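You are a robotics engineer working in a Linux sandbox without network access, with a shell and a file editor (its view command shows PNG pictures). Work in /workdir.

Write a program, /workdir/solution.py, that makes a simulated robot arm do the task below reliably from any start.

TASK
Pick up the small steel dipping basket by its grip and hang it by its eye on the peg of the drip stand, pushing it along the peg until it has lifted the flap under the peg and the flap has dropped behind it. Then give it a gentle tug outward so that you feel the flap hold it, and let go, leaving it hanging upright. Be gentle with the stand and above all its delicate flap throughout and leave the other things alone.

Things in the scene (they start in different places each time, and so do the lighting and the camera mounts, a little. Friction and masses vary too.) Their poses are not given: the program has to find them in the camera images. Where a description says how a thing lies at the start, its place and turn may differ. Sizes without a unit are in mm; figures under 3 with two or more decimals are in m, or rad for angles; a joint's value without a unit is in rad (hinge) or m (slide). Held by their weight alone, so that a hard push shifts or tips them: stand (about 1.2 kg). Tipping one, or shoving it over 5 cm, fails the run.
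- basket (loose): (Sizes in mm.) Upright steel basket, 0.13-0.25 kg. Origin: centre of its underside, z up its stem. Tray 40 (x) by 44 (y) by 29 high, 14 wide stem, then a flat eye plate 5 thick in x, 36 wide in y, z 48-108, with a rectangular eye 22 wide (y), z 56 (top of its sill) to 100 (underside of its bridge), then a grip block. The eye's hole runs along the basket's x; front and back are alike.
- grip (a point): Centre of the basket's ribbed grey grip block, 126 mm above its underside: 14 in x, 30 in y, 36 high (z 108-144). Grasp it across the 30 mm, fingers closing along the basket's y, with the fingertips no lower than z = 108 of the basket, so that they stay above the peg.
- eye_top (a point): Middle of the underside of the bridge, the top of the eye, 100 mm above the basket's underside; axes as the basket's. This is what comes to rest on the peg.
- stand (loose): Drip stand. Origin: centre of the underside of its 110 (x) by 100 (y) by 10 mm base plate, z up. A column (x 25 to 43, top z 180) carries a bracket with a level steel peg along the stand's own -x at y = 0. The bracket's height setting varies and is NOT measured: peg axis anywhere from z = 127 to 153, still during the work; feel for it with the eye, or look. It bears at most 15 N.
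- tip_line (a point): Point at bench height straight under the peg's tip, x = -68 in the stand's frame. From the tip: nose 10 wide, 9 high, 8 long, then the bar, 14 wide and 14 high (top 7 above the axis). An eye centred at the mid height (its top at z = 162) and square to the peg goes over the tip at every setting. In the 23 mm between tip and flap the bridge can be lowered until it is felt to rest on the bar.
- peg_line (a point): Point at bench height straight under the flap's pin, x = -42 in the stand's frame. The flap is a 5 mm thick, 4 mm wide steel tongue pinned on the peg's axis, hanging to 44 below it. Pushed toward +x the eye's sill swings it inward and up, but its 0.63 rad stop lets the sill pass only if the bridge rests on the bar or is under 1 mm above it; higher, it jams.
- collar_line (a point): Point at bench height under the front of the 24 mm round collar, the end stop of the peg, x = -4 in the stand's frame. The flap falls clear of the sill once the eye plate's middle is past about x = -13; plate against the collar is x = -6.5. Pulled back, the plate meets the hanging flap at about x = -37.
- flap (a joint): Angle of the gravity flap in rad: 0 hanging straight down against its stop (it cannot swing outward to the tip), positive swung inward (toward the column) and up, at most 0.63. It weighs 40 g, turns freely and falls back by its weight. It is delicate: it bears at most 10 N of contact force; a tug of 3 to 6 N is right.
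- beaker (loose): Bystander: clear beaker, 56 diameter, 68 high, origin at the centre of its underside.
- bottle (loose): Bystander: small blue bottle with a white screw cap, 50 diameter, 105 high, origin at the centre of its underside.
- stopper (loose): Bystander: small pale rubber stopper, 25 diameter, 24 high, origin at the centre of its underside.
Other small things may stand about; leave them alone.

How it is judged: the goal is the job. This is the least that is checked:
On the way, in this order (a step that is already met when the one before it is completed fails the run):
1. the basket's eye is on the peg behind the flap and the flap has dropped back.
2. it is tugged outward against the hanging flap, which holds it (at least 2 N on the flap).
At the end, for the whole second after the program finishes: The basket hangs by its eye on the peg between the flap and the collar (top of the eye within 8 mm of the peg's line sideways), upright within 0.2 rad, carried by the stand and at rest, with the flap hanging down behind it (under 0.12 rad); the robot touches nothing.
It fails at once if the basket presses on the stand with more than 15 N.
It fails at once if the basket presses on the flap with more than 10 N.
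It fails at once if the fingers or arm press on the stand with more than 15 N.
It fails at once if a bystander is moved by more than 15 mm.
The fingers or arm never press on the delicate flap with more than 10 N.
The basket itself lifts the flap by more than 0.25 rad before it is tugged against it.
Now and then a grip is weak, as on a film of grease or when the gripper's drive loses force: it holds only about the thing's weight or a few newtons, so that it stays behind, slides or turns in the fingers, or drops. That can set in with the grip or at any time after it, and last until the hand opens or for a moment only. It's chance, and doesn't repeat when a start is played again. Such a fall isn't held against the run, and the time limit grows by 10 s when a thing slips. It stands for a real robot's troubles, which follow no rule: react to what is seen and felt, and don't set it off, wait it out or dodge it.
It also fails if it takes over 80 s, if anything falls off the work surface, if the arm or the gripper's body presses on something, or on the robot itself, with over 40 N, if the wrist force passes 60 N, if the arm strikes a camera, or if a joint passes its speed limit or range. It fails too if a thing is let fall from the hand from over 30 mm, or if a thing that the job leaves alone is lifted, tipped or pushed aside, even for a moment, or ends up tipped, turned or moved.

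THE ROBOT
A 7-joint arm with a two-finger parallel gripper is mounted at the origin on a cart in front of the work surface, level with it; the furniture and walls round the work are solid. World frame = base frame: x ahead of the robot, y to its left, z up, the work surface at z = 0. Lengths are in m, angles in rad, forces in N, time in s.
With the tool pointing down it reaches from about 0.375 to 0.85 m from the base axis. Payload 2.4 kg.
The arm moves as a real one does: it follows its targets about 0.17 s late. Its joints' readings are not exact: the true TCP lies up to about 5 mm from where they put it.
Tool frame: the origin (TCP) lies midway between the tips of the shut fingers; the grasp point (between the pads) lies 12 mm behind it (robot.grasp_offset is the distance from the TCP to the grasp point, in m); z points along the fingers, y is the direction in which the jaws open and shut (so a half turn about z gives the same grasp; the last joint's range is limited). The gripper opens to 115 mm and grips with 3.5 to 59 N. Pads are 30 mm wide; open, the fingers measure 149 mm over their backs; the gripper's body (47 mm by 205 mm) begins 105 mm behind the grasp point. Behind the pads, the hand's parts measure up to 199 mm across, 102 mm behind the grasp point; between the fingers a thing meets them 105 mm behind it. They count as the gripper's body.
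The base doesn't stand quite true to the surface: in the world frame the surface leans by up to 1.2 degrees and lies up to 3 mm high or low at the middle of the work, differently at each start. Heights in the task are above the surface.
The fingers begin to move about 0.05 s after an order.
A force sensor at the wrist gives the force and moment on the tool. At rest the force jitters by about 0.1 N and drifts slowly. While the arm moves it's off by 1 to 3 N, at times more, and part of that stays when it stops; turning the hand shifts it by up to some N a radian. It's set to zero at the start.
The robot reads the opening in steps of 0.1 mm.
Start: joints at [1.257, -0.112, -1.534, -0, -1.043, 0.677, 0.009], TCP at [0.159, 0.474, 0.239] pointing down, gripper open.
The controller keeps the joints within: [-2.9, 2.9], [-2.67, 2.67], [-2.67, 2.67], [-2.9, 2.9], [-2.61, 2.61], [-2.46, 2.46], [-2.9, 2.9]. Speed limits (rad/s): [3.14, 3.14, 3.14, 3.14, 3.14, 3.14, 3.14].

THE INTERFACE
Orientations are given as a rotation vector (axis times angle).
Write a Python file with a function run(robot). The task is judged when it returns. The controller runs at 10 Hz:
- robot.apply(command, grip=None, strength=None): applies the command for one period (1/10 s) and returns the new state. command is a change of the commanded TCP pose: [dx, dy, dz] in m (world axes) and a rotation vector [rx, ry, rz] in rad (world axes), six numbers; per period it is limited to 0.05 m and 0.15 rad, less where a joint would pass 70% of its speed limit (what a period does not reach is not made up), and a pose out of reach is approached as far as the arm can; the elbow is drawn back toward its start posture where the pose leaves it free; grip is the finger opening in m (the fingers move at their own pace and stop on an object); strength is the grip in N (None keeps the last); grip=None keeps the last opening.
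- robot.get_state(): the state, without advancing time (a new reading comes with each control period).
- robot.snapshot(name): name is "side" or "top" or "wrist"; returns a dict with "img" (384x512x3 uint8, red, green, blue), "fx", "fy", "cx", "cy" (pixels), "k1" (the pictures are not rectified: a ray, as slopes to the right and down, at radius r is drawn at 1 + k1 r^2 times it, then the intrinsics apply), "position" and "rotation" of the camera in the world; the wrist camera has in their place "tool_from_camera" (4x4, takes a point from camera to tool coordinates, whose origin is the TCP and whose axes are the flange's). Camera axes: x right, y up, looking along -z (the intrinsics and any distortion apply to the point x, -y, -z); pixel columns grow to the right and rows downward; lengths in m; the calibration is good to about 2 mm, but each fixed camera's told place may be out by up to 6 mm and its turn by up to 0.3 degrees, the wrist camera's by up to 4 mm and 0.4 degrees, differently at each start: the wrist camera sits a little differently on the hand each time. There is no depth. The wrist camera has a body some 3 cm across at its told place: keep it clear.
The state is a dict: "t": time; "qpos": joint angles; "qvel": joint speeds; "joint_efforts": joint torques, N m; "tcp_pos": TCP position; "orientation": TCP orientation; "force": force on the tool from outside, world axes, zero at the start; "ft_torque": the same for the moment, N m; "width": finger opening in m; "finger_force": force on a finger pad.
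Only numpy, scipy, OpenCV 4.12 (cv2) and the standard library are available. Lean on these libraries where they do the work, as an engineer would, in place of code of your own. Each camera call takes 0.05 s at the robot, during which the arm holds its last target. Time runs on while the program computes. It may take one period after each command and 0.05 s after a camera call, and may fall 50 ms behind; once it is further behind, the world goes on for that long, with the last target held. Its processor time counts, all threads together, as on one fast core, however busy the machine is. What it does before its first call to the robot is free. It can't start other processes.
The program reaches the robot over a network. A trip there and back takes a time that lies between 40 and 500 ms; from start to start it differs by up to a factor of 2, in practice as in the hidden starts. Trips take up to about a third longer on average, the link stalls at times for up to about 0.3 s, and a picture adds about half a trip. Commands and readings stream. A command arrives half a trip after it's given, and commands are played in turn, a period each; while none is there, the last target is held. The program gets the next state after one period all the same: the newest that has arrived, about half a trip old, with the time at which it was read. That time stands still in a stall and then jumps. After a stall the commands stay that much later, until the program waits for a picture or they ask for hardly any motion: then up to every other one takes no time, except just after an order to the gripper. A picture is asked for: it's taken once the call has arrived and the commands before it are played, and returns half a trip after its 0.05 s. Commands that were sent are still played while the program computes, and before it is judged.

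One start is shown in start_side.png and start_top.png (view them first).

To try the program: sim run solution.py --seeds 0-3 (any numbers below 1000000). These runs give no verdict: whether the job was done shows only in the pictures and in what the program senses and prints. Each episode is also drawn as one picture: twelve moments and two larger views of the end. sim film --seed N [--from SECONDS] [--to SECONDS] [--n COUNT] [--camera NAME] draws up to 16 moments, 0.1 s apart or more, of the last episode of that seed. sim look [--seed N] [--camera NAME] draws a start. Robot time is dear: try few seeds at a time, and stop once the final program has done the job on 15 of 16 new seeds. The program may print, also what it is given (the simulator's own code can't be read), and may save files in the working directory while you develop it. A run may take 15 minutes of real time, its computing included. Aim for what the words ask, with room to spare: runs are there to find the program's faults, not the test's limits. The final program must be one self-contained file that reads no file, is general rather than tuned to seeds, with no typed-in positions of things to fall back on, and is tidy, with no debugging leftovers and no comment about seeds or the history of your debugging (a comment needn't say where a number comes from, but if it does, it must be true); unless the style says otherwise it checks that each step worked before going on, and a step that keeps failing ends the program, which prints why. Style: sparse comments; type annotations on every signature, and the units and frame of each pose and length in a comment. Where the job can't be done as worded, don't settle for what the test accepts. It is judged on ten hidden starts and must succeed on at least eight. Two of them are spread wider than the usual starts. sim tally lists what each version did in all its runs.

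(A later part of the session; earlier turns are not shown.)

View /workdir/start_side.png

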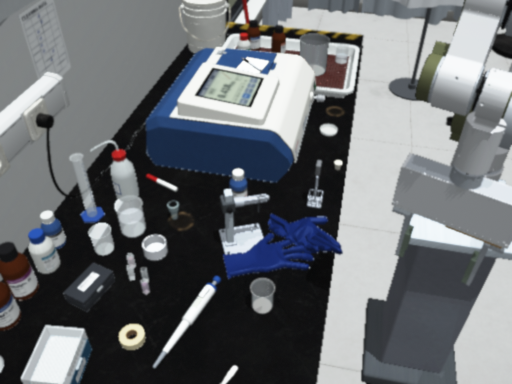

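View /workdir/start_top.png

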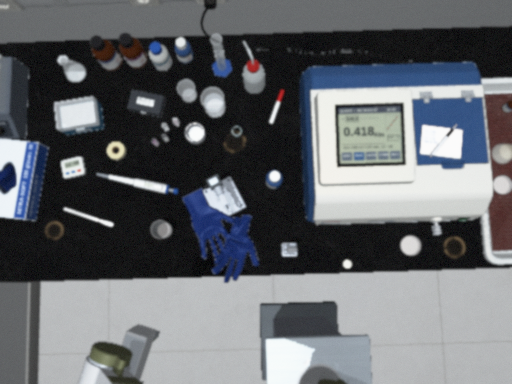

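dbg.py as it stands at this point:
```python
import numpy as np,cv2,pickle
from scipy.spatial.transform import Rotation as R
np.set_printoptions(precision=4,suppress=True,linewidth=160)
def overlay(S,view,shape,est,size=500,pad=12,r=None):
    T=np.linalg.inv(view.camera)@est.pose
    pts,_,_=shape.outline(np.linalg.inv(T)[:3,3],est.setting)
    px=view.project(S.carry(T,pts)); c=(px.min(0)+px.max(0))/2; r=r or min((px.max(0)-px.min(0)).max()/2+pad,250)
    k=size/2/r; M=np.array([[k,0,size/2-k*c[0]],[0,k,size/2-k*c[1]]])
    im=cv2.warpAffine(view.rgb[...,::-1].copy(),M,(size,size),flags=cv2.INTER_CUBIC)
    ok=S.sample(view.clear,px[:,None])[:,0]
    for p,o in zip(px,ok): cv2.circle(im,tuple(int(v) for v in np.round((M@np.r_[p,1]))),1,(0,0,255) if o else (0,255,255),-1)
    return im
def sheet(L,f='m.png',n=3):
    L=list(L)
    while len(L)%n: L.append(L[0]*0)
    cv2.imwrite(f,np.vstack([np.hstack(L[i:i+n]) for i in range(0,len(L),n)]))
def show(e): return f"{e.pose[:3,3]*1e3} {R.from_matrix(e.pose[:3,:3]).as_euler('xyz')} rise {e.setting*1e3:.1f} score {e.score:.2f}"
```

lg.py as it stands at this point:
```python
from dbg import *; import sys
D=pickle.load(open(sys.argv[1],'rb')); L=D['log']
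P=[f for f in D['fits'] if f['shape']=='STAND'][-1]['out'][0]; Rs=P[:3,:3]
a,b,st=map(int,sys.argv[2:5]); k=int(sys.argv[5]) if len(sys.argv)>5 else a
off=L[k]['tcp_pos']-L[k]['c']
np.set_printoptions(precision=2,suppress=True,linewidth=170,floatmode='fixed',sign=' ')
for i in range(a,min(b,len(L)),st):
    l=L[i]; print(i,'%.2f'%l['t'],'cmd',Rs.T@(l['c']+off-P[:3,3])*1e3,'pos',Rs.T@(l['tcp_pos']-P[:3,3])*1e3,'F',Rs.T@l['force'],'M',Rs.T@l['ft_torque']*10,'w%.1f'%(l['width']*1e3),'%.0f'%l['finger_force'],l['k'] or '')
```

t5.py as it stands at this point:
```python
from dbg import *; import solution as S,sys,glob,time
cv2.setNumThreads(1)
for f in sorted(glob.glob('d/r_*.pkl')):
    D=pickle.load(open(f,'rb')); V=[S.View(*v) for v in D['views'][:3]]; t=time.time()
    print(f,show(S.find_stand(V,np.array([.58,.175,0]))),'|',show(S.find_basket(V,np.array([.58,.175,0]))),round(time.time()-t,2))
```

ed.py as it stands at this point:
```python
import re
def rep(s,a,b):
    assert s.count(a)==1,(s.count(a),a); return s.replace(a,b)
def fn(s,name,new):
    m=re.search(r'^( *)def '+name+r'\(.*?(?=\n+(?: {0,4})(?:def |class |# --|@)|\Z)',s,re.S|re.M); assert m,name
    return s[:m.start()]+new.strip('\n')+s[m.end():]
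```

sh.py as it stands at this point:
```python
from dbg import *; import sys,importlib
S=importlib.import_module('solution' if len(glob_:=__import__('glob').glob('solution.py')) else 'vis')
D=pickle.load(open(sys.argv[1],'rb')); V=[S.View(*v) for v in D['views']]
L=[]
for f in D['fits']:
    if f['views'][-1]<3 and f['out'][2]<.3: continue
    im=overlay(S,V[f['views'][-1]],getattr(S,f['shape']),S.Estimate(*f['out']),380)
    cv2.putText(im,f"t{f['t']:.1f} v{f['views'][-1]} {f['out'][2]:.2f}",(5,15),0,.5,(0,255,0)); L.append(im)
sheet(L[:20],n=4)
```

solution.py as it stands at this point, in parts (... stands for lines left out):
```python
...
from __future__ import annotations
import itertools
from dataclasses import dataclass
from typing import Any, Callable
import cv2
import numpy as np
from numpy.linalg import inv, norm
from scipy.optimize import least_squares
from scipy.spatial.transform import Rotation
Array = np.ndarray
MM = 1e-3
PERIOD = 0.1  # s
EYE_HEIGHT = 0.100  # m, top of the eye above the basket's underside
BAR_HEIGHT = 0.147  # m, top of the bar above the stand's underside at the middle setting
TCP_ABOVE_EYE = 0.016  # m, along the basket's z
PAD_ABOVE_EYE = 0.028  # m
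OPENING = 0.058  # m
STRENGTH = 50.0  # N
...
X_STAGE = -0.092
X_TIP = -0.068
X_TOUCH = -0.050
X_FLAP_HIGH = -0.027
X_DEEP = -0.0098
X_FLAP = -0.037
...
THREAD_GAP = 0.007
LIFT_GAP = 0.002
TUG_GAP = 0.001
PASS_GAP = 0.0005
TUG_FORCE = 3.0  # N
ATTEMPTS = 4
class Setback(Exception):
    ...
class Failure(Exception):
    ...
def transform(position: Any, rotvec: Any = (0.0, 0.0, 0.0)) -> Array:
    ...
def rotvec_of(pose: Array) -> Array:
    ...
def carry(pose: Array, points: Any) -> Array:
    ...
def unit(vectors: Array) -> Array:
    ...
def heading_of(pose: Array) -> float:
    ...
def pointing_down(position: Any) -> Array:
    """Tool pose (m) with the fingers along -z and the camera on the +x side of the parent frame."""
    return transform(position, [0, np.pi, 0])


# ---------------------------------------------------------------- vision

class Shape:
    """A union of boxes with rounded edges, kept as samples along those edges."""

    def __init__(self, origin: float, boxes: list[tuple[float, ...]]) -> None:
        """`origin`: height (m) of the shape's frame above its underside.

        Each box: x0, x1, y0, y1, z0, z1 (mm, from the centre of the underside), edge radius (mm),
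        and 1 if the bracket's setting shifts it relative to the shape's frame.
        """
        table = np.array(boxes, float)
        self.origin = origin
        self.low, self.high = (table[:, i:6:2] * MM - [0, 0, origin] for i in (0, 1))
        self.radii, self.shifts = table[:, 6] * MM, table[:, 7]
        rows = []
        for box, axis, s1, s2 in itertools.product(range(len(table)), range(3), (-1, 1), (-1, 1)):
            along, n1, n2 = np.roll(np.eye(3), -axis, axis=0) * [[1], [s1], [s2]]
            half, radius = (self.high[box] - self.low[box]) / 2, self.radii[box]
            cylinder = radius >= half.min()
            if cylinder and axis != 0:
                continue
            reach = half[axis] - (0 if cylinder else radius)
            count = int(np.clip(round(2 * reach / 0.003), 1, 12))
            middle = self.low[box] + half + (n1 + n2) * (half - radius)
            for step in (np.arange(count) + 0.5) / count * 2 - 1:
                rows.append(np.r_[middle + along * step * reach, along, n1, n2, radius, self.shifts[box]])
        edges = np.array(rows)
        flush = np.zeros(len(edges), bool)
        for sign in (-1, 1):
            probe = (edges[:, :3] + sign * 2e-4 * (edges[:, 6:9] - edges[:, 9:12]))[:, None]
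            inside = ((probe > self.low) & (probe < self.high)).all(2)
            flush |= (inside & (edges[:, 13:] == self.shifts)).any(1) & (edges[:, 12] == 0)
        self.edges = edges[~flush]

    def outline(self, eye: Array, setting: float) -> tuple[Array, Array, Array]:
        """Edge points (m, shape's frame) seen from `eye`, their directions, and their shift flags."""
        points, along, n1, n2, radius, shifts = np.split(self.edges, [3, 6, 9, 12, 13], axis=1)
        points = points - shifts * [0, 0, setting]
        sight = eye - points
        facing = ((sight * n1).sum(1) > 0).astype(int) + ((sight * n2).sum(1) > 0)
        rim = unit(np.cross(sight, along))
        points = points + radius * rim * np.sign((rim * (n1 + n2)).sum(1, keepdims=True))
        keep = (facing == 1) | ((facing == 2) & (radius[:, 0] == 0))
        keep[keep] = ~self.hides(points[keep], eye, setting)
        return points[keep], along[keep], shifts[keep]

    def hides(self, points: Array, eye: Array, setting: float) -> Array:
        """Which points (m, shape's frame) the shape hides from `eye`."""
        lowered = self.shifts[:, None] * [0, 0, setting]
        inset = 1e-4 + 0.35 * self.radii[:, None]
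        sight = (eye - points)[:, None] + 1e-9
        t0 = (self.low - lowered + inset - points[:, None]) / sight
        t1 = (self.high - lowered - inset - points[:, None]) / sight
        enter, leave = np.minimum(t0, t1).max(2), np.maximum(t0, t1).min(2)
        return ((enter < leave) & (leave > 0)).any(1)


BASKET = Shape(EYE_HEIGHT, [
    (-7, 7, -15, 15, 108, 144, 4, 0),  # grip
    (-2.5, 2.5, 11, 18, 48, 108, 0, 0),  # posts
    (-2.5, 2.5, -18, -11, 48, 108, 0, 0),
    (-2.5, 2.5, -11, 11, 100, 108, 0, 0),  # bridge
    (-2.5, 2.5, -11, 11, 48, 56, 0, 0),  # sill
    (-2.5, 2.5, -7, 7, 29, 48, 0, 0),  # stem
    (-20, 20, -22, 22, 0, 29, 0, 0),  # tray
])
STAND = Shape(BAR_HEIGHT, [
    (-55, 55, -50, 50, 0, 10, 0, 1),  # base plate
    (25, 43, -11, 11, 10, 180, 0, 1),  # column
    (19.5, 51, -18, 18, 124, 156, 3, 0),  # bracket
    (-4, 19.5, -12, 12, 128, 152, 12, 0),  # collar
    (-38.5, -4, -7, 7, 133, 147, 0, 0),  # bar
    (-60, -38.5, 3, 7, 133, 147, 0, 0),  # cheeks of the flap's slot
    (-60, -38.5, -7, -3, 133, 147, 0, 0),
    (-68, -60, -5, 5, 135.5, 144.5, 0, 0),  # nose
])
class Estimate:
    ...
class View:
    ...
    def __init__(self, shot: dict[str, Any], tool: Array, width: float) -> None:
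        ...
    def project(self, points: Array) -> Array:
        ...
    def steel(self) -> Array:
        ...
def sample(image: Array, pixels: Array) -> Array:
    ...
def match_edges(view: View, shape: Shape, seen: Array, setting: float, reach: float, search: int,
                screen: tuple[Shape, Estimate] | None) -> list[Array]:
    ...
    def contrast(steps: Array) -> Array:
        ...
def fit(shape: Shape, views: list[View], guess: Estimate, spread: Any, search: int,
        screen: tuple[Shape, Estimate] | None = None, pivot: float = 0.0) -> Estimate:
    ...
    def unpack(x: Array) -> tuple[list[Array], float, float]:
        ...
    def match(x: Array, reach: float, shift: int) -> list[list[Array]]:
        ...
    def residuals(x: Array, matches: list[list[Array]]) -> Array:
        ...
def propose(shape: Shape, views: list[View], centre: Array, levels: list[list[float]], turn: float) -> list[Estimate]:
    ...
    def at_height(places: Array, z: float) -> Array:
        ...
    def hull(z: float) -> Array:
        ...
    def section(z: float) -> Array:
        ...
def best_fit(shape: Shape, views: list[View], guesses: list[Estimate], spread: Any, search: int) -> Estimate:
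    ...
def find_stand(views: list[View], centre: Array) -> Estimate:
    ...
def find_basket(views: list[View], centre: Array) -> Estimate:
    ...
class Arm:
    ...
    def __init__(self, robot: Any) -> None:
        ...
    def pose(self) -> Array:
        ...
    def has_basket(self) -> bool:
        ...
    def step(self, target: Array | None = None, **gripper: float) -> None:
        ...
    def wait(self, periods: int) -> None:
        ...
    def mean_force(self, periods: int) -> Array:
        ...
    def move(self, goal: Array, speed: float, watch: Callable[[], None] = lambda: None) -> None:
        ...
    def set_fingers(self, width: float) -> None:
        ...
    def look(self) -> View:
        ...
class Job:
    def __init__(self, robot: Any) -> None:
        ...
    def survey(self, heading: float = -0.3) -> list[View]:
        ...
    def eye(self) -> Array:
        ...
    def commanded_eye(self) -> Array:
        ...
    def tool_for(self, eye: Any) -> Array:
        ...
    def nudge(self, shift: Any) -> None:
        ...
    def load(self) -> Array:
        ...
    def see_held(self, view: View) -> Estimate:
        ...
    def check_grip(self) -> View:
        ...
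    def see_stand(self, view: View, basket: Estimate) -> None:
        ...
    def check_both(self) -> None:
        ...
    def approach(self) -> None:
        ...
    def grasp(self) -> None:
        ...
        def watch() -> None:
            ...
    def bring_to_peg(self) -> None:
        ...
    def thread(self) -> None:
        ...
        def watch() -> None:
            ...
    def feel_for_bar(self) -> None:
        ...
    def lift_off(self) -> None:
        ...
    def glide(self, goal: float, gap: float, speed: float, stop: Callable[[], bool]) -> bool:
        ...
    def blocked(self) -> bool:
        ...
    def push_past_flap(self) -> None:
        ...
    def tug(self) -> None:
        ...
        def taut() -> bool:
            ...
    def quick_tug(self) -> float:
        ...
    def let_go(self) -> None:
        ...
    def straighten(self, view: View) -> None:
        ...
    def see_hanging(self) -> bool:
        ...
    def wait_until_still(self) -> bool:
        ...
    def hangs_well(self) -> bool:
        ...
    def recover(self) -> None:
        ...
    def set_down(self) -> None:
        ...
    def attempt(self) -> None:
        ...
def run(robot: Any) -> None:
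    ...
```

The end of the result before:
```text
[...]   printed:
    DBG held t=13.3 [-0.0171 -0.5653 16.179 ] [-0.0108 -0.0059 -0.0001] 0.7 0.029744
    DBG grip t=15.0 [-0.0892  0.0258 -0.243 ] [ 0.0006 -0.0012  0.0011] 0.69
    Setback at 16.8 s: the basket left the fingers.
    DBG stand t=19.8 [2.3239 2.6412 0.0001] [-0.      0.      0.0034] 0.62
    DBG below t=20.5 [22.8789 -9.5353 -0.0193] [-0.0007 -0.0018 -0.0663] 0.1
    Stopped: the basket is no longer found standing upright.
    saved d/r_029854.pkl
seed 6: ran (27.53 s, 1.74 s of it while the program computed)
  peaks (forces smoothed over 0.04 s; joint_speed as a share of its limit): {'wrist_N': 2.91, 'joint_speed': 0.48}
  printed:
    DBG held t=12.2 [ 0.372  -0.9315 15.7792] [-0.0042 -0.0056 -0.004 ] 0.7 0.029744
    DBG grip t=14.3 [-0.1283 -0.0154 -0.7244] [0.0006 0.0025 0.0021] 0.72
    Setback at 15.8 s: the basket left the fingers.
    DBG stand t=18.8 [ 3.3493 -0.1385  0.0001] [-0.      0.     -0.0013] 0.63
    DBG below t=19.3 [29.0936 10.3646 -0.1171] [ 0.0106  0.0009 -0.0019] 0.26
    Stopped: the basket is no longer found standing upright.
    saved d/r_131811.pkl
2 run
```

```bash
cd /workdir; python3 - <<'E'
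from dbg import *
L=[]
for f in ('d/r_029854.pkl','d/r_131811.pkl'):
    D=pickle.load(open(f,'rb')); L+=[D['views'][i][0]['img'][...,::-1] for i in (-6,-4,-2)]
sheet(L,'m2.png')
import solution as S
D=pickle.load(open('d/r_119979.pkl','rb')); V=[S.View(*v) for v in D['views']]
L=[]
for f in D['fits']:
    if f['shape']=='BASKET' and (f['t']>28 and f['t']<29 or 44<f['t']<48.5 or 53<f['t']<55.5 or 64<f['t']<68):
        im=overlay(S,V[f['views'][-1]],S.BASKET,S.Estimate(*f['out']),380)
        cv2.putText(im,f"t{f['t']:.1f} v{f['views'][-1]} {f['out'][2]:.2f}",(5,15),0,.5,(0,255,0)); L.append(im)
sheet(L[2:18],n=4)
E
python3 lg.py d/r_119979.pkl 665 730 1
```

View /workdir/m2.png

View /workdir/m.png

```text
Traceback (most recent call last):
  File "<stdin>", line 4, in <module>
ModuleNotFoundError: No module named 'program'
Traceback (most recent call last):
  File "/workdir/lg.py", line 2, in <module>
    D=pickle.load(open(sys.argv[1],'rb')); L=D['log']
ModuleNotFoundError: No module named 'program'
```

```text
The path /workdir/m2.png does not exist. Please provide a valid path.
```

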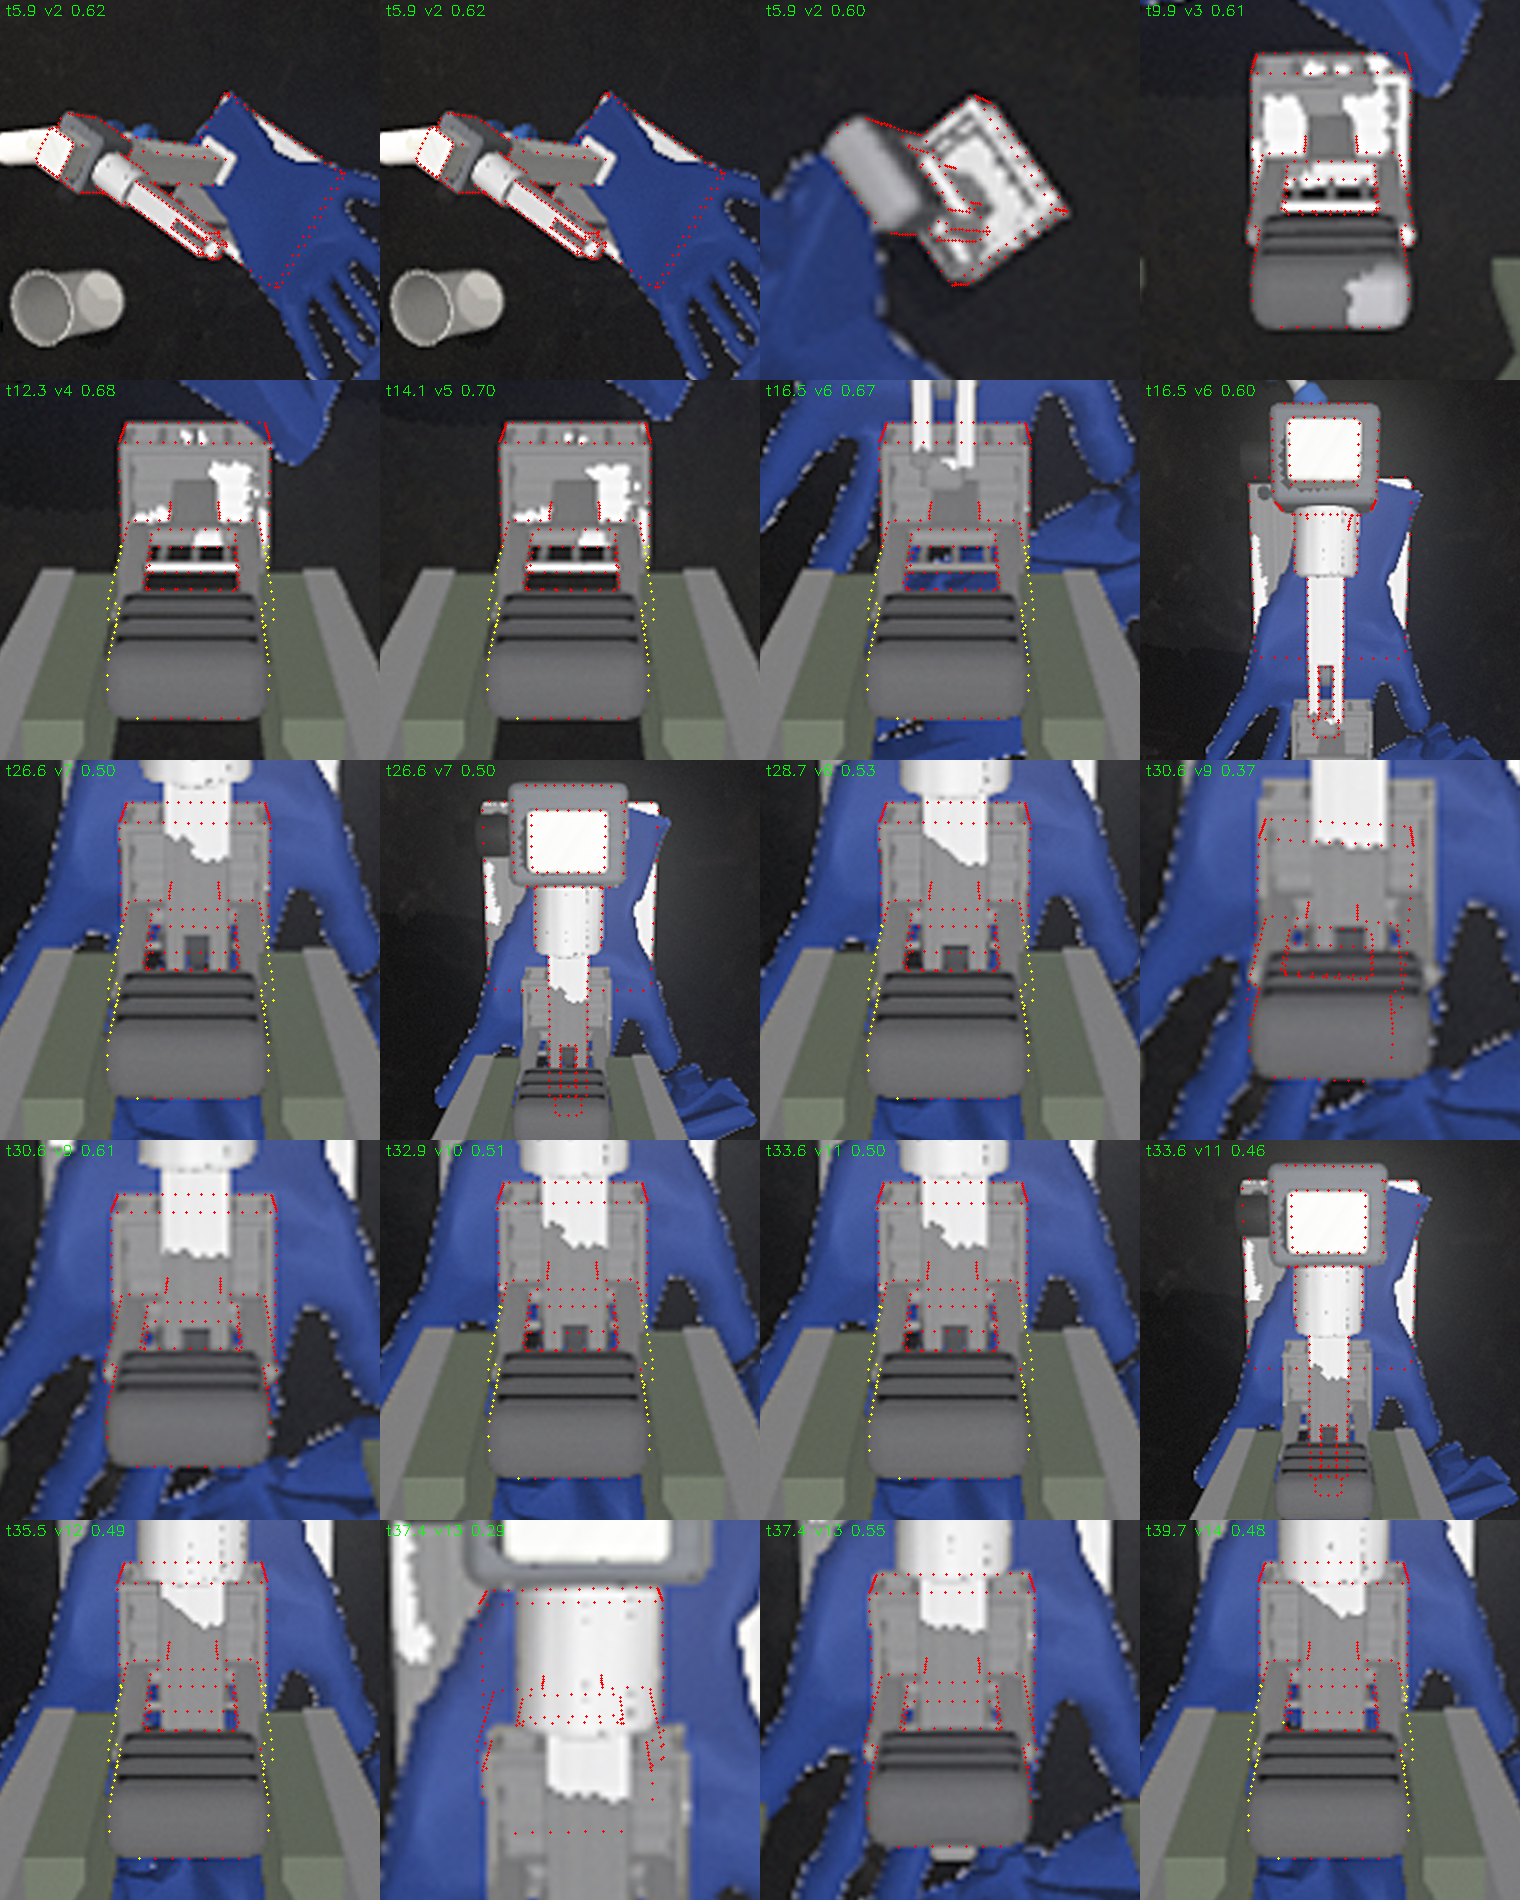

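```bash
cd /workdir; cat >> dbg.py <<'E'
import sys as _s, solution as _S; _s.modules['program']=_S
E
python3 - <<'E'
from dbg import *
L=[]
for f in ('d/r_029854.pkl','d/r_131811.pkl'):
    D=pickle.load(open(f,'rb')); L+=[D['views'][i][0]['img'][...,::-1] for i in (-6,-4,-2)]
sheet(L,'m2.png')
import solution as S
D=pickle.load(open('d/r_119979.pkl','rb')); V=[S.View(*v) for v in D['views']]
L=[]
for f in D['fits']:
    if f['shape']=='BASKET' and (f['t']>28 and f['t']<29 or 44<f['t']<48.5 or 53<f['t']<55.5 or 64<f['t']<68):
        im=overlay(S,V[f['views'][-1]],S.BASKET,S.Estimate(*f['out']),380)
        cv2.putText(im,f"t{f['t']:.1f} v{f['views'][-1]} {f['out'][2]:.2f}",(5,15),0,.5,(0,255,0)); L.append(im)
sheet(L[2:14],n=4)
E
python3 lg.py d/r_119979.pkl 665 730 1
```

View /workdir/m2.png

View /workdir/m.png

```text
665 75.13 cmd [-35.05  -0.13  17.03] pos [-35.05  -0.13  17.03] F [ 0.03 -0.48 -2.69] M [-0.08  0.39  0.01] w29.7 50 
666 75.25 cmd [-35.30  -0.13  17.04] pos [-35.35  -0.12  17.03] F [ 0.02 -0.66 -2.51] M [-0.09  0.43  0.05] w29.7 50 
667 75.36 cmd [-35.55  -0.12  17.04] pos [-35.62  -0.12  17.05] F [ 0.30 -0.62 -2.50] M [-0.05  0.44 -0.01] w29.7 50 
668 75.44 cmd [-35.80  -0.12  17.04] pos [-35.84  -0.11  17.03] F [ 0.38 -0.62 -2.33] M [-0.11  0.39  0.11] w29.7 50 
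669 75.55 cmd [-36.05  -0.11  17.04] pos [-36.10  -0.12  17.05] F [ 0.11 -0.56 -2.58] M [-0.04  0.40 -0.02] w29.7 50 
670 75.66 cmd [-36.30  -0.11  17.05] pos [-36.38  -0.09  17.05] F [ 0.15 -0.49 -2.52] M [-0.08  0.37  0.06] w29.7 50 
671 75.76 cmd [-36.55  -0.10  17.05] pos [-36.63  -0.11  17.04] F [ 0.05 -0.59 -2.45] M [-0.10  0.41  0.02] w29.7 50 
672 75.85 cmd [-36.80  -0.10  17.05] pos [-36.86  -0.10  17.03] F [-0.14 -0.29 -2.54] M [-0.07  0.39  0.03] w29.7 50 
673 75.94 cmd [-37.05  -0.09  17.05] pos [-37.09  -0.11  17.06] F [-0.20 -0.47 -2.59] M [-0.09  0.46  0.04] w29.7 50 
674 76.06 cmd [-37.30  -0.09  17.05] pos [-37.37  -0.08  17.05] F [-0.14 -0.58 -2.42] M [-0.11  0.42  0.01] w29.7 50 
675 76.15 cmd [-37.55  -0.08  17.05] pos [-37.59  -0.08  17.07] F [ 0.15 -0.65 -2.51] M [-0.08  0.41  0.05] w29.7 50 
676 76.26 cmd [-37.80  -0.08  17.05] pos [-37.89  -0.08  17.04] F [ 0.07 -0.34 -2.30] M [-0.07  0.41  0.04] w29.7 50 
677 76.33 cmd [-38.05  -0.08  17.05] pos [-38.06  -0.07  17.05] F [ 0.25 -0.60 -2.53] M [-0.04  0.37  0.05] w29.7 50 
678 76.45 cmd [-38.30  -0.07  17.06] pos [-38.22  -0.07  17.09] F [ 0.38 -0.31 -2.64] M [-0.07 -0.03  0.04] w29.7 50 
679 76.55 cmd [-38.55  -0.07  17.06] pos [-38.34  -0.11  17.11] F [ 0.55 -0.43 -2.42] M [-0.03 -0.59 -0.03] w29.7 50 
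680 76.66 cmd [-38.80  -0.06  17.06] pos [-38.41  -0.13  17.16] F [ 0.92 -0.25 -2.58] M [ 0.02 -1.41 -0.07] w29.7 50 
681 76.75 cmd [-39.05  -0.06  17.05] pos [-38.53  -0.11  17.20] F [ 0.92 -0.52 -2.56] M [ 0.01 -2.21  0.04] w29.7 50 
682 76.86 cmd [-39.30  -0.05  17.05] pos [-38.65  -0.13  17.23] F [ 1.16 -0.34 -2.46] M [ 0.04 -3.28  0.01] w29.7 50 
683 76.94 cmd [-39.55  -0.05  17.04] pos [-38.73  -0.15  17.27] F [ 1.83 -0.48 -2.51] M [-0.01 -4.17  0.06] w29.7 50
```

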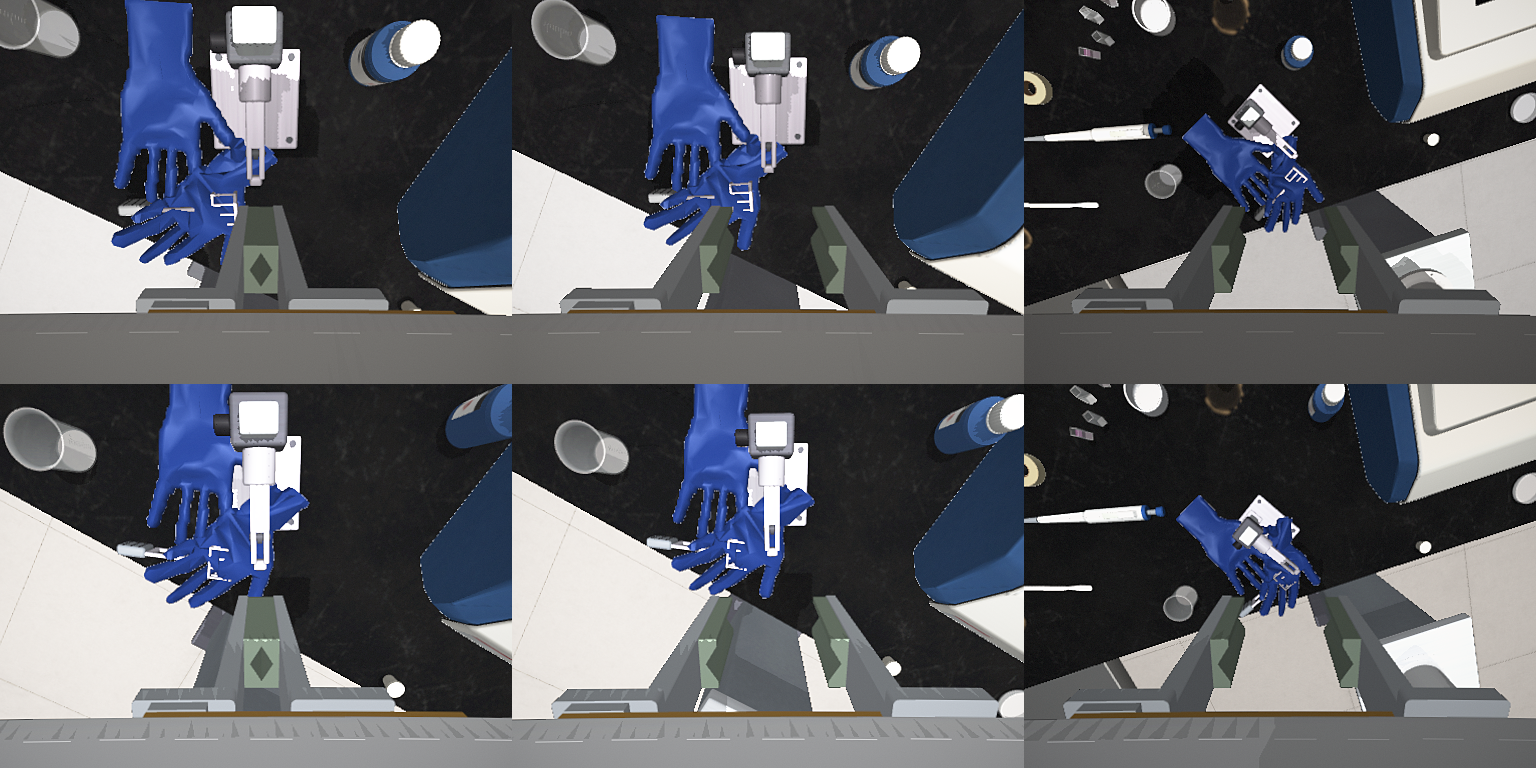

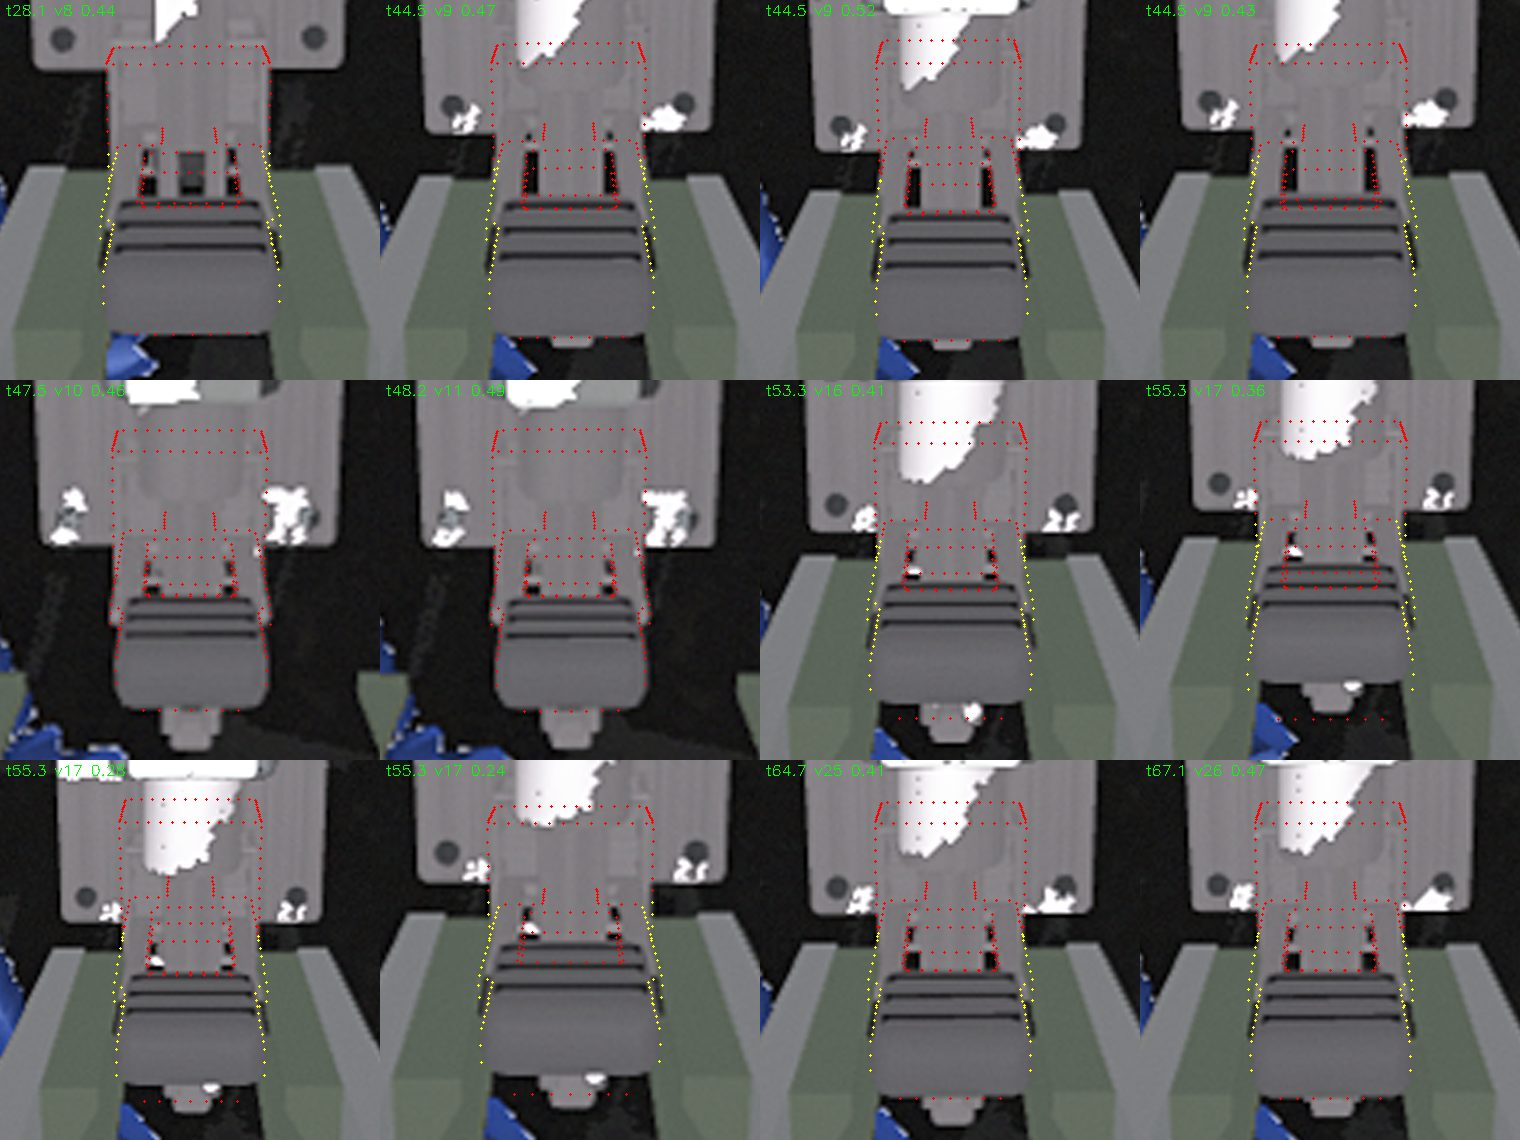

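```bash
cd /workdir; python3 - <<'E'
from dbg import *
import solution as S
from scipy.signal import find_peaks
for f in ('d/r_029854.pkl','d/r_131811.pkl','d/r_119979.pkl','d/r_033177.pkl'):
    D=pickle.load(open(f,'rb')); V=[S.View(*v) for v in D['views']]
    for ft in D['fits']:
        if ft['shape']=='BASKET' and ft['views'][-1] in (3,4):
            v=V[ft['views'][-1]]; T=np.linalg.inv(v.camera)@ft['out'][0]
            z=np.arange(0.0,0.05,.00025); P=np.stack([np.c_[np.full_like(z,.007),np.full_like(z,y),z] for y in np.linspace(-.008,.008,9)])
            pr=np.sqrt(S.sample(v.grey,v.project(S.carry(T,P))).mean(0)); g=np.gradient(cv2.GaussianBlur(pr[:,None],(0,0),3)[:,0])
            print(ft['views'][-1],'dark',z[find_peaks(-pr,prominence=.7)[0]]*1e3+100,'fall',z[find_peaks(-g,height=.08)[0]]*1e3+100,'rise',z[find_peaks(g,height=.08)[0]]*1e3+100)
D=pickle.load(open('d/r_119979.pkl','rb')); V=[S.View(*v) for v in D['views']]
for rng in (range(10,16),range(19,25)):
    ft=[f for f in D['fits'] if f['shape']=='BASKET' and f['views'][-1]==rng[0]][0]
    c=V[rng[0]].project(S.carry(np.linalg.inv(V[rng[0]].camera)@ft['out'][0],[0,0,.03]))
    s=[f for f in D['fits'] if f['shape']=='STAND' and f['views'][-1]==rng[0]][0]
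    c2=V[rng[0]].project(S.carry(np.linalg.inv(V[rng[0]].camera)@s['out'][0],[0.034,0,.03]))
    for i in rng:
        o=[]
        for cc,sz in ((c,(24,24)),(c2,(40,40))):
            a=cv2.getRectSubPix(V[rng[0]].grey,sz,tuple(cc)); b=cv2.getRectSubPix(V[i].grey,sz,tuple(cc))
            o.append(cv2.findTransformECC(a,b,np.eye(2,3,dtype=np.float32),cv2.MOTION_TRANSLATION)[1][:,2])
        print(i,o, V[i].tool[:3,3]*1e3)
E
```

```text
3 dark [101.5  115.   126.75 135.5 ] fall [100.75 113.75 134.  ] rise [106.   116.75 128.25 137.25]
4 dark [102.25 116.5  125.75 136.  ] fall [101.5  124.75 134.75] rise [103.75 111.25 117.5  127.   137.   142.25]
3 dark [115.5  124.5  135.25] fall [114.25 123.   133.75] rise [104.   117.25 128.25 136.75 142.   146.  ]
4 dark [103.   115.25 124.5  134.75] fall [102.   114.25 123.5  133.75] rise [104.5  110.25 116.5  126.75 136.75 141.25 144.5 ]
3 dark [115.   126.75 135.25] fall [113.5  122.75 133.75] rise [103.75 106.   116.75 128.   136.75]
4 dark [103.5  115.75 125.   135.25] fall [102.   114.75 124.   134.25] rise [105.   110.75 117.   127.5  137.25]
3 dark [102.25 115.5  127.25 135.75] fall [101.   114.25 123.25 134.25] rise [106.75 117.25 128.75 137.5  142.25]
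4 dark [103.25 115.75 126.5  135.25] fall [102.25 114.5  124.25 134.25] rise [104.75 111.   117.25 127.5  137.25 142.75]
10 [array([ 0., -0.], dtype=float32), array([-0., -0.], dtype=float32)] [615.081  256.5112 201.968 ]
11 [array([-16.2104,  -0.6357], dtype=float32), array([-0.1747, -0.3547], dtype=float32)] [615.2334 256.5844 202.1918]
Traceback (most recent call last):
  File "<stdin>", line 22, in <module>
cv2.error: OpenCV(4.12.0) /io/opencv/modules/video/src/ecc.cpp:574: error: (-7:Iterations do not converge) NaN encountered. in function 'findTransformECC'
```

```bash
cd /workdir; python3 t5.py; python3 - <<'E'
from ed import *
s=open('solution.py').read()
s=rep(s,"    (-2.5, 2.5, 11, 18,","    *[(-7.1, 7.1, -10, 10, z - 1.4, z + 1.4, 0, 0) for z in (116, 126, 136)],  # dark ribs\n    (-2.5, 2.5, 11, 18,")
open('solution.py','w').write(s)
E
python3 t5.py; cat > t7.py <<'E'
from dbg import *
import solution as S,sys
D=pickle.load(open(sys.argv[1],'rb')); V=[S.View(*v) for v in D['views']]
for f in D['fits']:
    if f['shape']=='BASKET' and f['views'][-1]>2 and f['a'][0]>0:
        a=list(f['a']); 
        if len(a)>1: a[1]=(S.STAND,a[1][1])
        e=S.fit(S.BASKET,[V[i] for i in f['views']],S.Estimate(*f['guess']),f['spread'],*a)
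        t=np.linalg.inv(V[f['views'][-1]].tool@S.pointing_down([0,0,0]))
        g=lambda P:(S.carry(t@P,[0,0,.028])*1e3).round(2)
        print('%.1f'%f['t'],f['views'][-1],g(f['out'][0]),'%.3f %.2f'%(S.rotvec_of(t@f['out'][0])[1],f['out'][2]),'->',g(e.pose),'%.3f %.2f'%(S.rotvec_of(t@e.pose)[1],e.score), (S.carry(e.pose,[0,0,.028])*1e3).round(2))
E
python3 t7.py d/r_119979.pkl
```

```text
d/r_029854.pkl [569.8105 241.8881 132.9194] [ 0.0082 -0.0093  0.5133] rise -9.7 score 0.66 | [444.4126  80.2093  94.907 ] [ 0.0051 -0.0053  0.7012] rise 0.0 score 0.63 0.78
d/r_033177.pkl [576.779  312.0865 148.55  ] [ 0.0059 -0.0097  0.407 ] rise 4.4 score 0.65 | [447.0095 127.3286  97.1652] [ 0.0013 -0.0095  0.5058] rise 0.0 score 0.66 0.78
d/r_119979.pkl [640.8436 276.2395 135.6956] [-0.0125 -0.0144  0.6822] rise -9.4 score 0.64 | [433.3211 168.4168  94.5102] [-0.0087 -0.0144  0.6152] rise 0.0 score 0.57 0.73
d/r_131811.pkl [511.8218 251.0527 162.388 ] [0.0087 0.0094 0.5645] rise 12.3 score 0.67 | [441.8056 124.7798 100.8777] [0.0015 0.0097 0.0659] rise 0.0 score 0.62 0.74
d/r_2174238.pkl [638.5624 277.274  136.1818] [-0.0087 -0.0187  0.6838] rise -8.3 score 0.60 | [432.1653 169.4235  95.7305] [-0.0069 -0.0115  0.6122] rise 0.0 score 0.53 1.54
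d/r_2174244.pkl [510.5848 252.1638 161.9695] [0.0133 0.0097 0.5681] rise 13.5 score 0.66 | [440.7694 126.0023 103.5538] [0.0036 0.0102 0.0695] rise 0.0 score 0.62 0.7
d/r_2174246.pkl [569.1034 243.4834 133.8866] [ 0.0123 -0.009   0.5146] rise -9.2 score 0.70 | [444.5529  82.0848  98.1649] [ 0.007  -0.007   0.7105] rise 0.0 score 0.63 0.71
d/r_seed1old.pkl [547.7837 366.0674 156.0908] [0.005  0.0138 0.7219] rise 11.3 score 0.62 | [503.3214 173.7739 100.869 ] [ 0.0082 -0.0024  1.9292] rise 0.0 score 0.60 0.73
d/r_029854.pkl [569.8105 241.8881 132.9194] [ 0.0082 -0.0093  0.5133] rise -9.7 score 0.66 | [444.28    80.1187  94.5996] [ 0.0052 -0.0058  0.7026] rise 0.0 score 0.63 0.74
d/r_033177.pkl [576.779  312.0865 148.55  ] [ 0.0059 -0.0097  0.407 ] rise 4.4 score 0.65 | [447.0105 127.3325  97.1674] [ 0.0013 -0.0095  0.5061] rise 0.0 score 0.65 0.77
d/r_119979.pkl [640.8436 276.2395 135.6956] [-0.0125 -0.0144  0.6822] rise -9.4 score 0.64 | [433.3072 168.4344  94.5407] [-0.0087 -0.0144  0.6149] rise 0.0 score 0.57 0.7
d/r_131811.pkl [511.8218 251.0527 162.388 ] [0.0087 0.0094 0.5645] rise 12.3 score 0.67 | [441.695  124.7657 101.1402] [0.0015 0.0085 0.0632] rise 0.0 score 0.62 0.73
d/r_2174238.pkl [638.5624 277.274  136.1818] [-0.0087 -0.0187  0.6838] rise -8.3 score 0.60 | [432.1686 169.428   95.7411] [-0.0069 -0.0115  0.6122] rise 0.0 score 0.53 1.55
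d/r_2174244.pkl [510.5848 252.1638 161.9695] [0.0133 0.0097 0.5681] rise 13.5 score 0.66 | [440.771  125.9994 103.5952] [0.0036 0.0101 0.0694] rise 0.0 score 0.62 0.71
d/r_2174246.pkl [569.1034 243.4834 133.8866] [ 0.0123 -0.009   0.5146] rise -9.2 score 0.70 | [444.5552  82.0847  98.1696] [ 0.007  -0.007   0.7102] rise 0.0 score 0.63 0.71
d/r_seed1old.pkl [547.7837 366.0674 156.0908] [0.005  0.0138 0.7219] rise 11.3 score 0.62 | [503.3184 173.8279 100.8115] [ 0.0083 -0.0027  1.9288] rise 0.0 score 0.60 0.75
10.3 3 [  0.33   1.15 -42.42] -0.004 0.57 -> [  0.33   1.15 -42.42] -0.004 0.57 [432.8  169.62 122.22]
13.0 4 [-0.36 -0.35 12.18] -0.006 0.64 -> [-0.36 -0.35 12.18] -0.006 0.64 [432.58 169.1  122.23]
14.6 5 [-0.36 -0.42 12.03] -0.006 0.66 -> [-0.36 -0.42 12.03] -0.006 0.66 [432.39 168.84 166.14]
17.3 6 [-0.36 -0.42 12.12] -0.006 0.66 -> [-0.36 -0.42 12.12] -0.006 0.66 [568.42 218.04 169.08]
18.7 7 [-0.34 -0.39 12.11] -0.006 0.62 -> [-0.34 -0.39 12.11] -0.006 0.62 [579.16 226.89 169.23]
28.1 8 [-0.48 -0.37 11.98] -0.004 0.45 -> [-0.48 -0.37 11.98] -0.004 0.45 [601.21 245.13 164.03]
44.5 9 [-0.45 -0.38 14.12] 0.015 0.47 -> [-0.45 -0.38 14.12] 0.015 0.47 [614.43 255.63 165.38]
47.5 10 [  3.46   0.08 -39.14] -0.070 0.46 -> [  3.46   0.08 -39.14] -0.070 0.46 [616.76 257.03 162.72]
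48.2 11 [  3.72   0.22 -39.35] -0.079 0.49 -> [  3.72   0.22 -39.35] -0.079 0.49 [617.03 257.37 162.72]
48.9 12 [  2.17   0.57 -40.03] -0.092 0.49 -> [  2.17   0.57 -40.03] -0.092 0.49 [616.24 256.92 162.69]
49.6 13 [  3.99   0.63 -39.62] -0.063 0.44 -> [  3.99   0.63 -39.62] -0.063 0.44 [617.55 258.12 162.73]
50.3 14 [  2.7    0.42 -39.56] -0.084 0.48 -> [  2.7    0.42 -39.56] -0.084 0.48 [616.33 256.98 162.7 ]
50.9 15 [  2.86   0.48 -39.32] -0.080 0.49 -> [  2.86   0.48 -39.32] -0.080 0.49 [616.5 257.2 162.7]
53.3 16 [-1.98 -0.09 12.06] 0.002 0.41 -> [-1.98 -0.09 12.06] 0.002 0.41 [615.2  256.18 162.67]
55.3 17 [-2.22 -0.15 20.01] 0.024 0.36 -> [-2.22 -0.15 20.01] 0.024 0.36 [613.96 255.53 173.14]
55.9 18 [-2.23 -0.16 19.89] 0.025 0.35 -> [-2.23 -0.16 19.89] 0.025 0.35 [613.98 255.53 173.23]
58.8 19 [ -1.33   0.38 -40.88] 0.031 0.54 -> [ -1.33   0.38 -40.88] 0.031 0.54 [616.42 257.15 162.69]
59.5 20 [ -0.97   0.36 -41.28] 0.027 0.55 -> [ -0.97   0.36 -41.28] 0.027 0.56 [616.75 257.38 162.7 ]
60.2 21 [ -0.74   0.31 -41.42] 0.030 0.51 -> [ -0.74   0.31 -41.42] 0.031 0.51 [617.19 257.57 162.71]
60.9 22 [ -1.61   0.53 -41.46] 0.029 0.50 -> [ -1.61   0.53 -41.46] 0.029 0.50 [616.49 257.24 162.69]
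61.6 23 [ -1.88   0.53 -41.48] 0.017 0.50 -> [ -1.88   0.53 -41.48] 0.017 0.50 [616.5  257.16 162.69]
62.3 24 [ -1.89   0.53 -41.51] 0.017 0.48 -> [ -1.89   0.53 -41.51] 0.017 0.48 [616.52 257.16 162.69]
64.7 25 [-0.52 -0.04 11.93] -0.010 0.41 -> [-0.52 -0.04 11.93] -0.010 0.41 [615.97 256.97 162.66]
67.1 26 [-0.63 -0.01 11.43] -0.013 0.47 -> [-0.63 -0.01 11.43] -0.013 0.47 [615.74 256.65 165.63]
```

```bash
cd /workdir; sed -i 's/(-7.1, 7.1, -10, 10/(-7.25, 7.25, -10, 10/' solution.py; python3 t5.py | cut -d'|' -f2; python3 t7.py d/r_119979.pkl;  python3 t7.py d/r_033177.pkl
```

```text
 [444.6391  80.288   95.9645] [ 0.0053 -0.0028  0.707 ] rise 0.0 score 0.57 0.8
 [447.0432 127.1675  98.3342] [ 0.0016 -0.0116  0.5083] rise 0.0 score 0.59 0.77
 [433.2357 168.2839  94.9942] [-0.0087 -0.0173  0.6166] rise 0.0 score 0.51 1.61
 [441.863  124.6151 102.7516] [0.0015 0.0074 0.0644] rise 0.0 score 0.61 0.74
 [432.0776 169.2316  96.1475] [-0.0073 -0.0131  0.6094] rise 0.0 score 0.49 1.63
 [440.5124 125.7993 104.2925] [0.0042 0.0067 0.068 ] rise 0.0 score 0.61 0.71
 [444.6437  82.018   99.4961] [ 0.0066 -0.0081  0.7072] rise 0.0 score 0.56 0.71
 [503.1678 173.7733 102.2847] [ 0.0083 -0.0037  1.933 ] rise 0.0 score 0.57 0.71
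10.3 3 [  0.33   1.15 -42.42] -0.004 0.57 -> [  0.78   1.15 -41.33] -0.004 0.53 [433.15 169.88 123.32]
13.0 4 [-0.36 -0.35 12.18] -0.006 0.64 -> [-0.33 -0.32 12.2 ] -0.006 0.65 [432.58 169.14 122.24]
14.6 5 [-0.36 -0.42 12.03] -0.006 0.66 -> [-0.28 -0.41 12.24] -0.006 0.66 [432.44 168.89 166.35]
17.3 6 [-0.36 -0.42 12.12] -0.006 0.66 -> [-0.26 -0.41 12.31] -0.006 0.66 [568.49 218.11 169.28]
18.7 7 [-0.34 -0.39 12.11] -0.006 0.62 -> [-0.25 -0.39 12.3 ] -0.006 0.64 [579.22 226.95 169.42]
28.1 8 [-0.48 -0.37 11.98] -0.004 0.45 -> [-0.37 -0.37 12.23] -0.001 0.56 [601.29 245.21 164.28]
44.5 9 [-0.45 -0.38 14.12] 0.015 0.47 -> [-0.24 -0.38 12.85] -0.044 0.55 [614.61 255.75 164.12]
47.5 10 [  3.46   0.08 -39.14] -0.070 0.46 -> [  3.62   0.08 -39.13] -0.066 0.52 [616.88 257.14 162.72]
48.2 11 [  3.72   0.22 -39.35] -0.079 0.49 -> [  3.86   0.25 -39.33] -0.075 0.54 [617.12 257.48 162.72]
48.9 12 [  2.17   0.57 -40.03] -0.092 0.49 -> [  0.77   0.52 -40.11] -0.026 0.50 [615.19 255.99 162.67]
49.6 13 [  3.99   0.63 -39.62] -0.063 0.44 -> [  3.58   0.63 -39.64] -0.069 0.52 [617.24 257.86 162.73]
50.3 14 [  2.7    0.42 -39.56] -0.084 0.48 -> [  2.54   0.41 -39.56] -0.083 0.54 [616.21 256.87 162.7 ]
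50.9 15 [  2.86   0.48 -39.32] -0.080 0.49 -> [  2.81   0.48 -39.32] -0.073 0.55 [616.46 257.16 162.71]
53.3 16 [-1.98 -0.09 12.06] 0.002 0.41 -> [ 0.62  0.01 12.  ] 0.029 0.52 [617.14 257.91 162.7 ]
55.3 17 [-2.22 -0.15 20.01] 0.024 0.36 -> [-2.02 -0.17 11.25] 0.008 0.40 [614.41 255.74 164.39]
55.9 18 [-2.23 -0.16 19.89] 0.025 0.35 -> [-1.86 -0.17  6.03] -0.002 0.45 [614.73 255.92 159.38]
58.8 19 [ -1.33   0.38 -40.88] 0.031 0.54 -> [ -1.33   0.38 -40.88] 0.019 0.55 [616.42 257.15 162.69]
59.5 20 [ -0.97   0.36 -41.28] 0.027 0.55 -> [ -1.14   0.35 -41.28] 0.017 0.56 [616.63 257.27 162.7 ]
60.2 21 [ -0.74   0.31 -41.42] 0.030 0.51 -> [ -1.37   0.34 -41.41] 0.014 0.52 [616.68 257.2  162.7 ]
60.9 22 [ -1.61   0.53 -41.46] 0.029 0.50 -> [ -0.76   0.53 -41.48] 0.038 0.50 [617.15 257.78 162.7 ]
61.6 23 [ -1.88   0.53 -41.48] 0.017 0.50 -> [ -1.18   0.51 -41.5 ] 0.018 0.53 [617.06 257.6  162.71]
62.3 24 [ -1.89   0.53 -41.51] 0.017 0.48 -> [ -1.4    0.53 -41.52] 0.019 0.53 [616.9  257.47 162.7 ]
64.7 25 [-0.52 -0.04 11.93] -0.010 0.41 -> [-0.34 -0.22 11.94] -0.005 0.55 [616.23 256.94 162.68]
67.1 26 [-0.63 -0.01 11.43] -0.013 0.47 -> [-0.53 -0.02 11.48] -0.009 0.56 [615.82 256.7  165.68]
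10.1 3 [  0.13  -0.51 -43.59] -0.001 0.63 -> [  0.46  -0.5  -41.78] -0.003 0.59 [447.58 127.   125.52]
Traceback (most recent call last):
  File "/workdir/t7.py", line 5, in <module>
    if f['shape']=='BASKET' and f['views'][-1]>2 and f['a'][0]>0:
                                                     ~~~~~~^^^
IndexError: tuple index out of range
```

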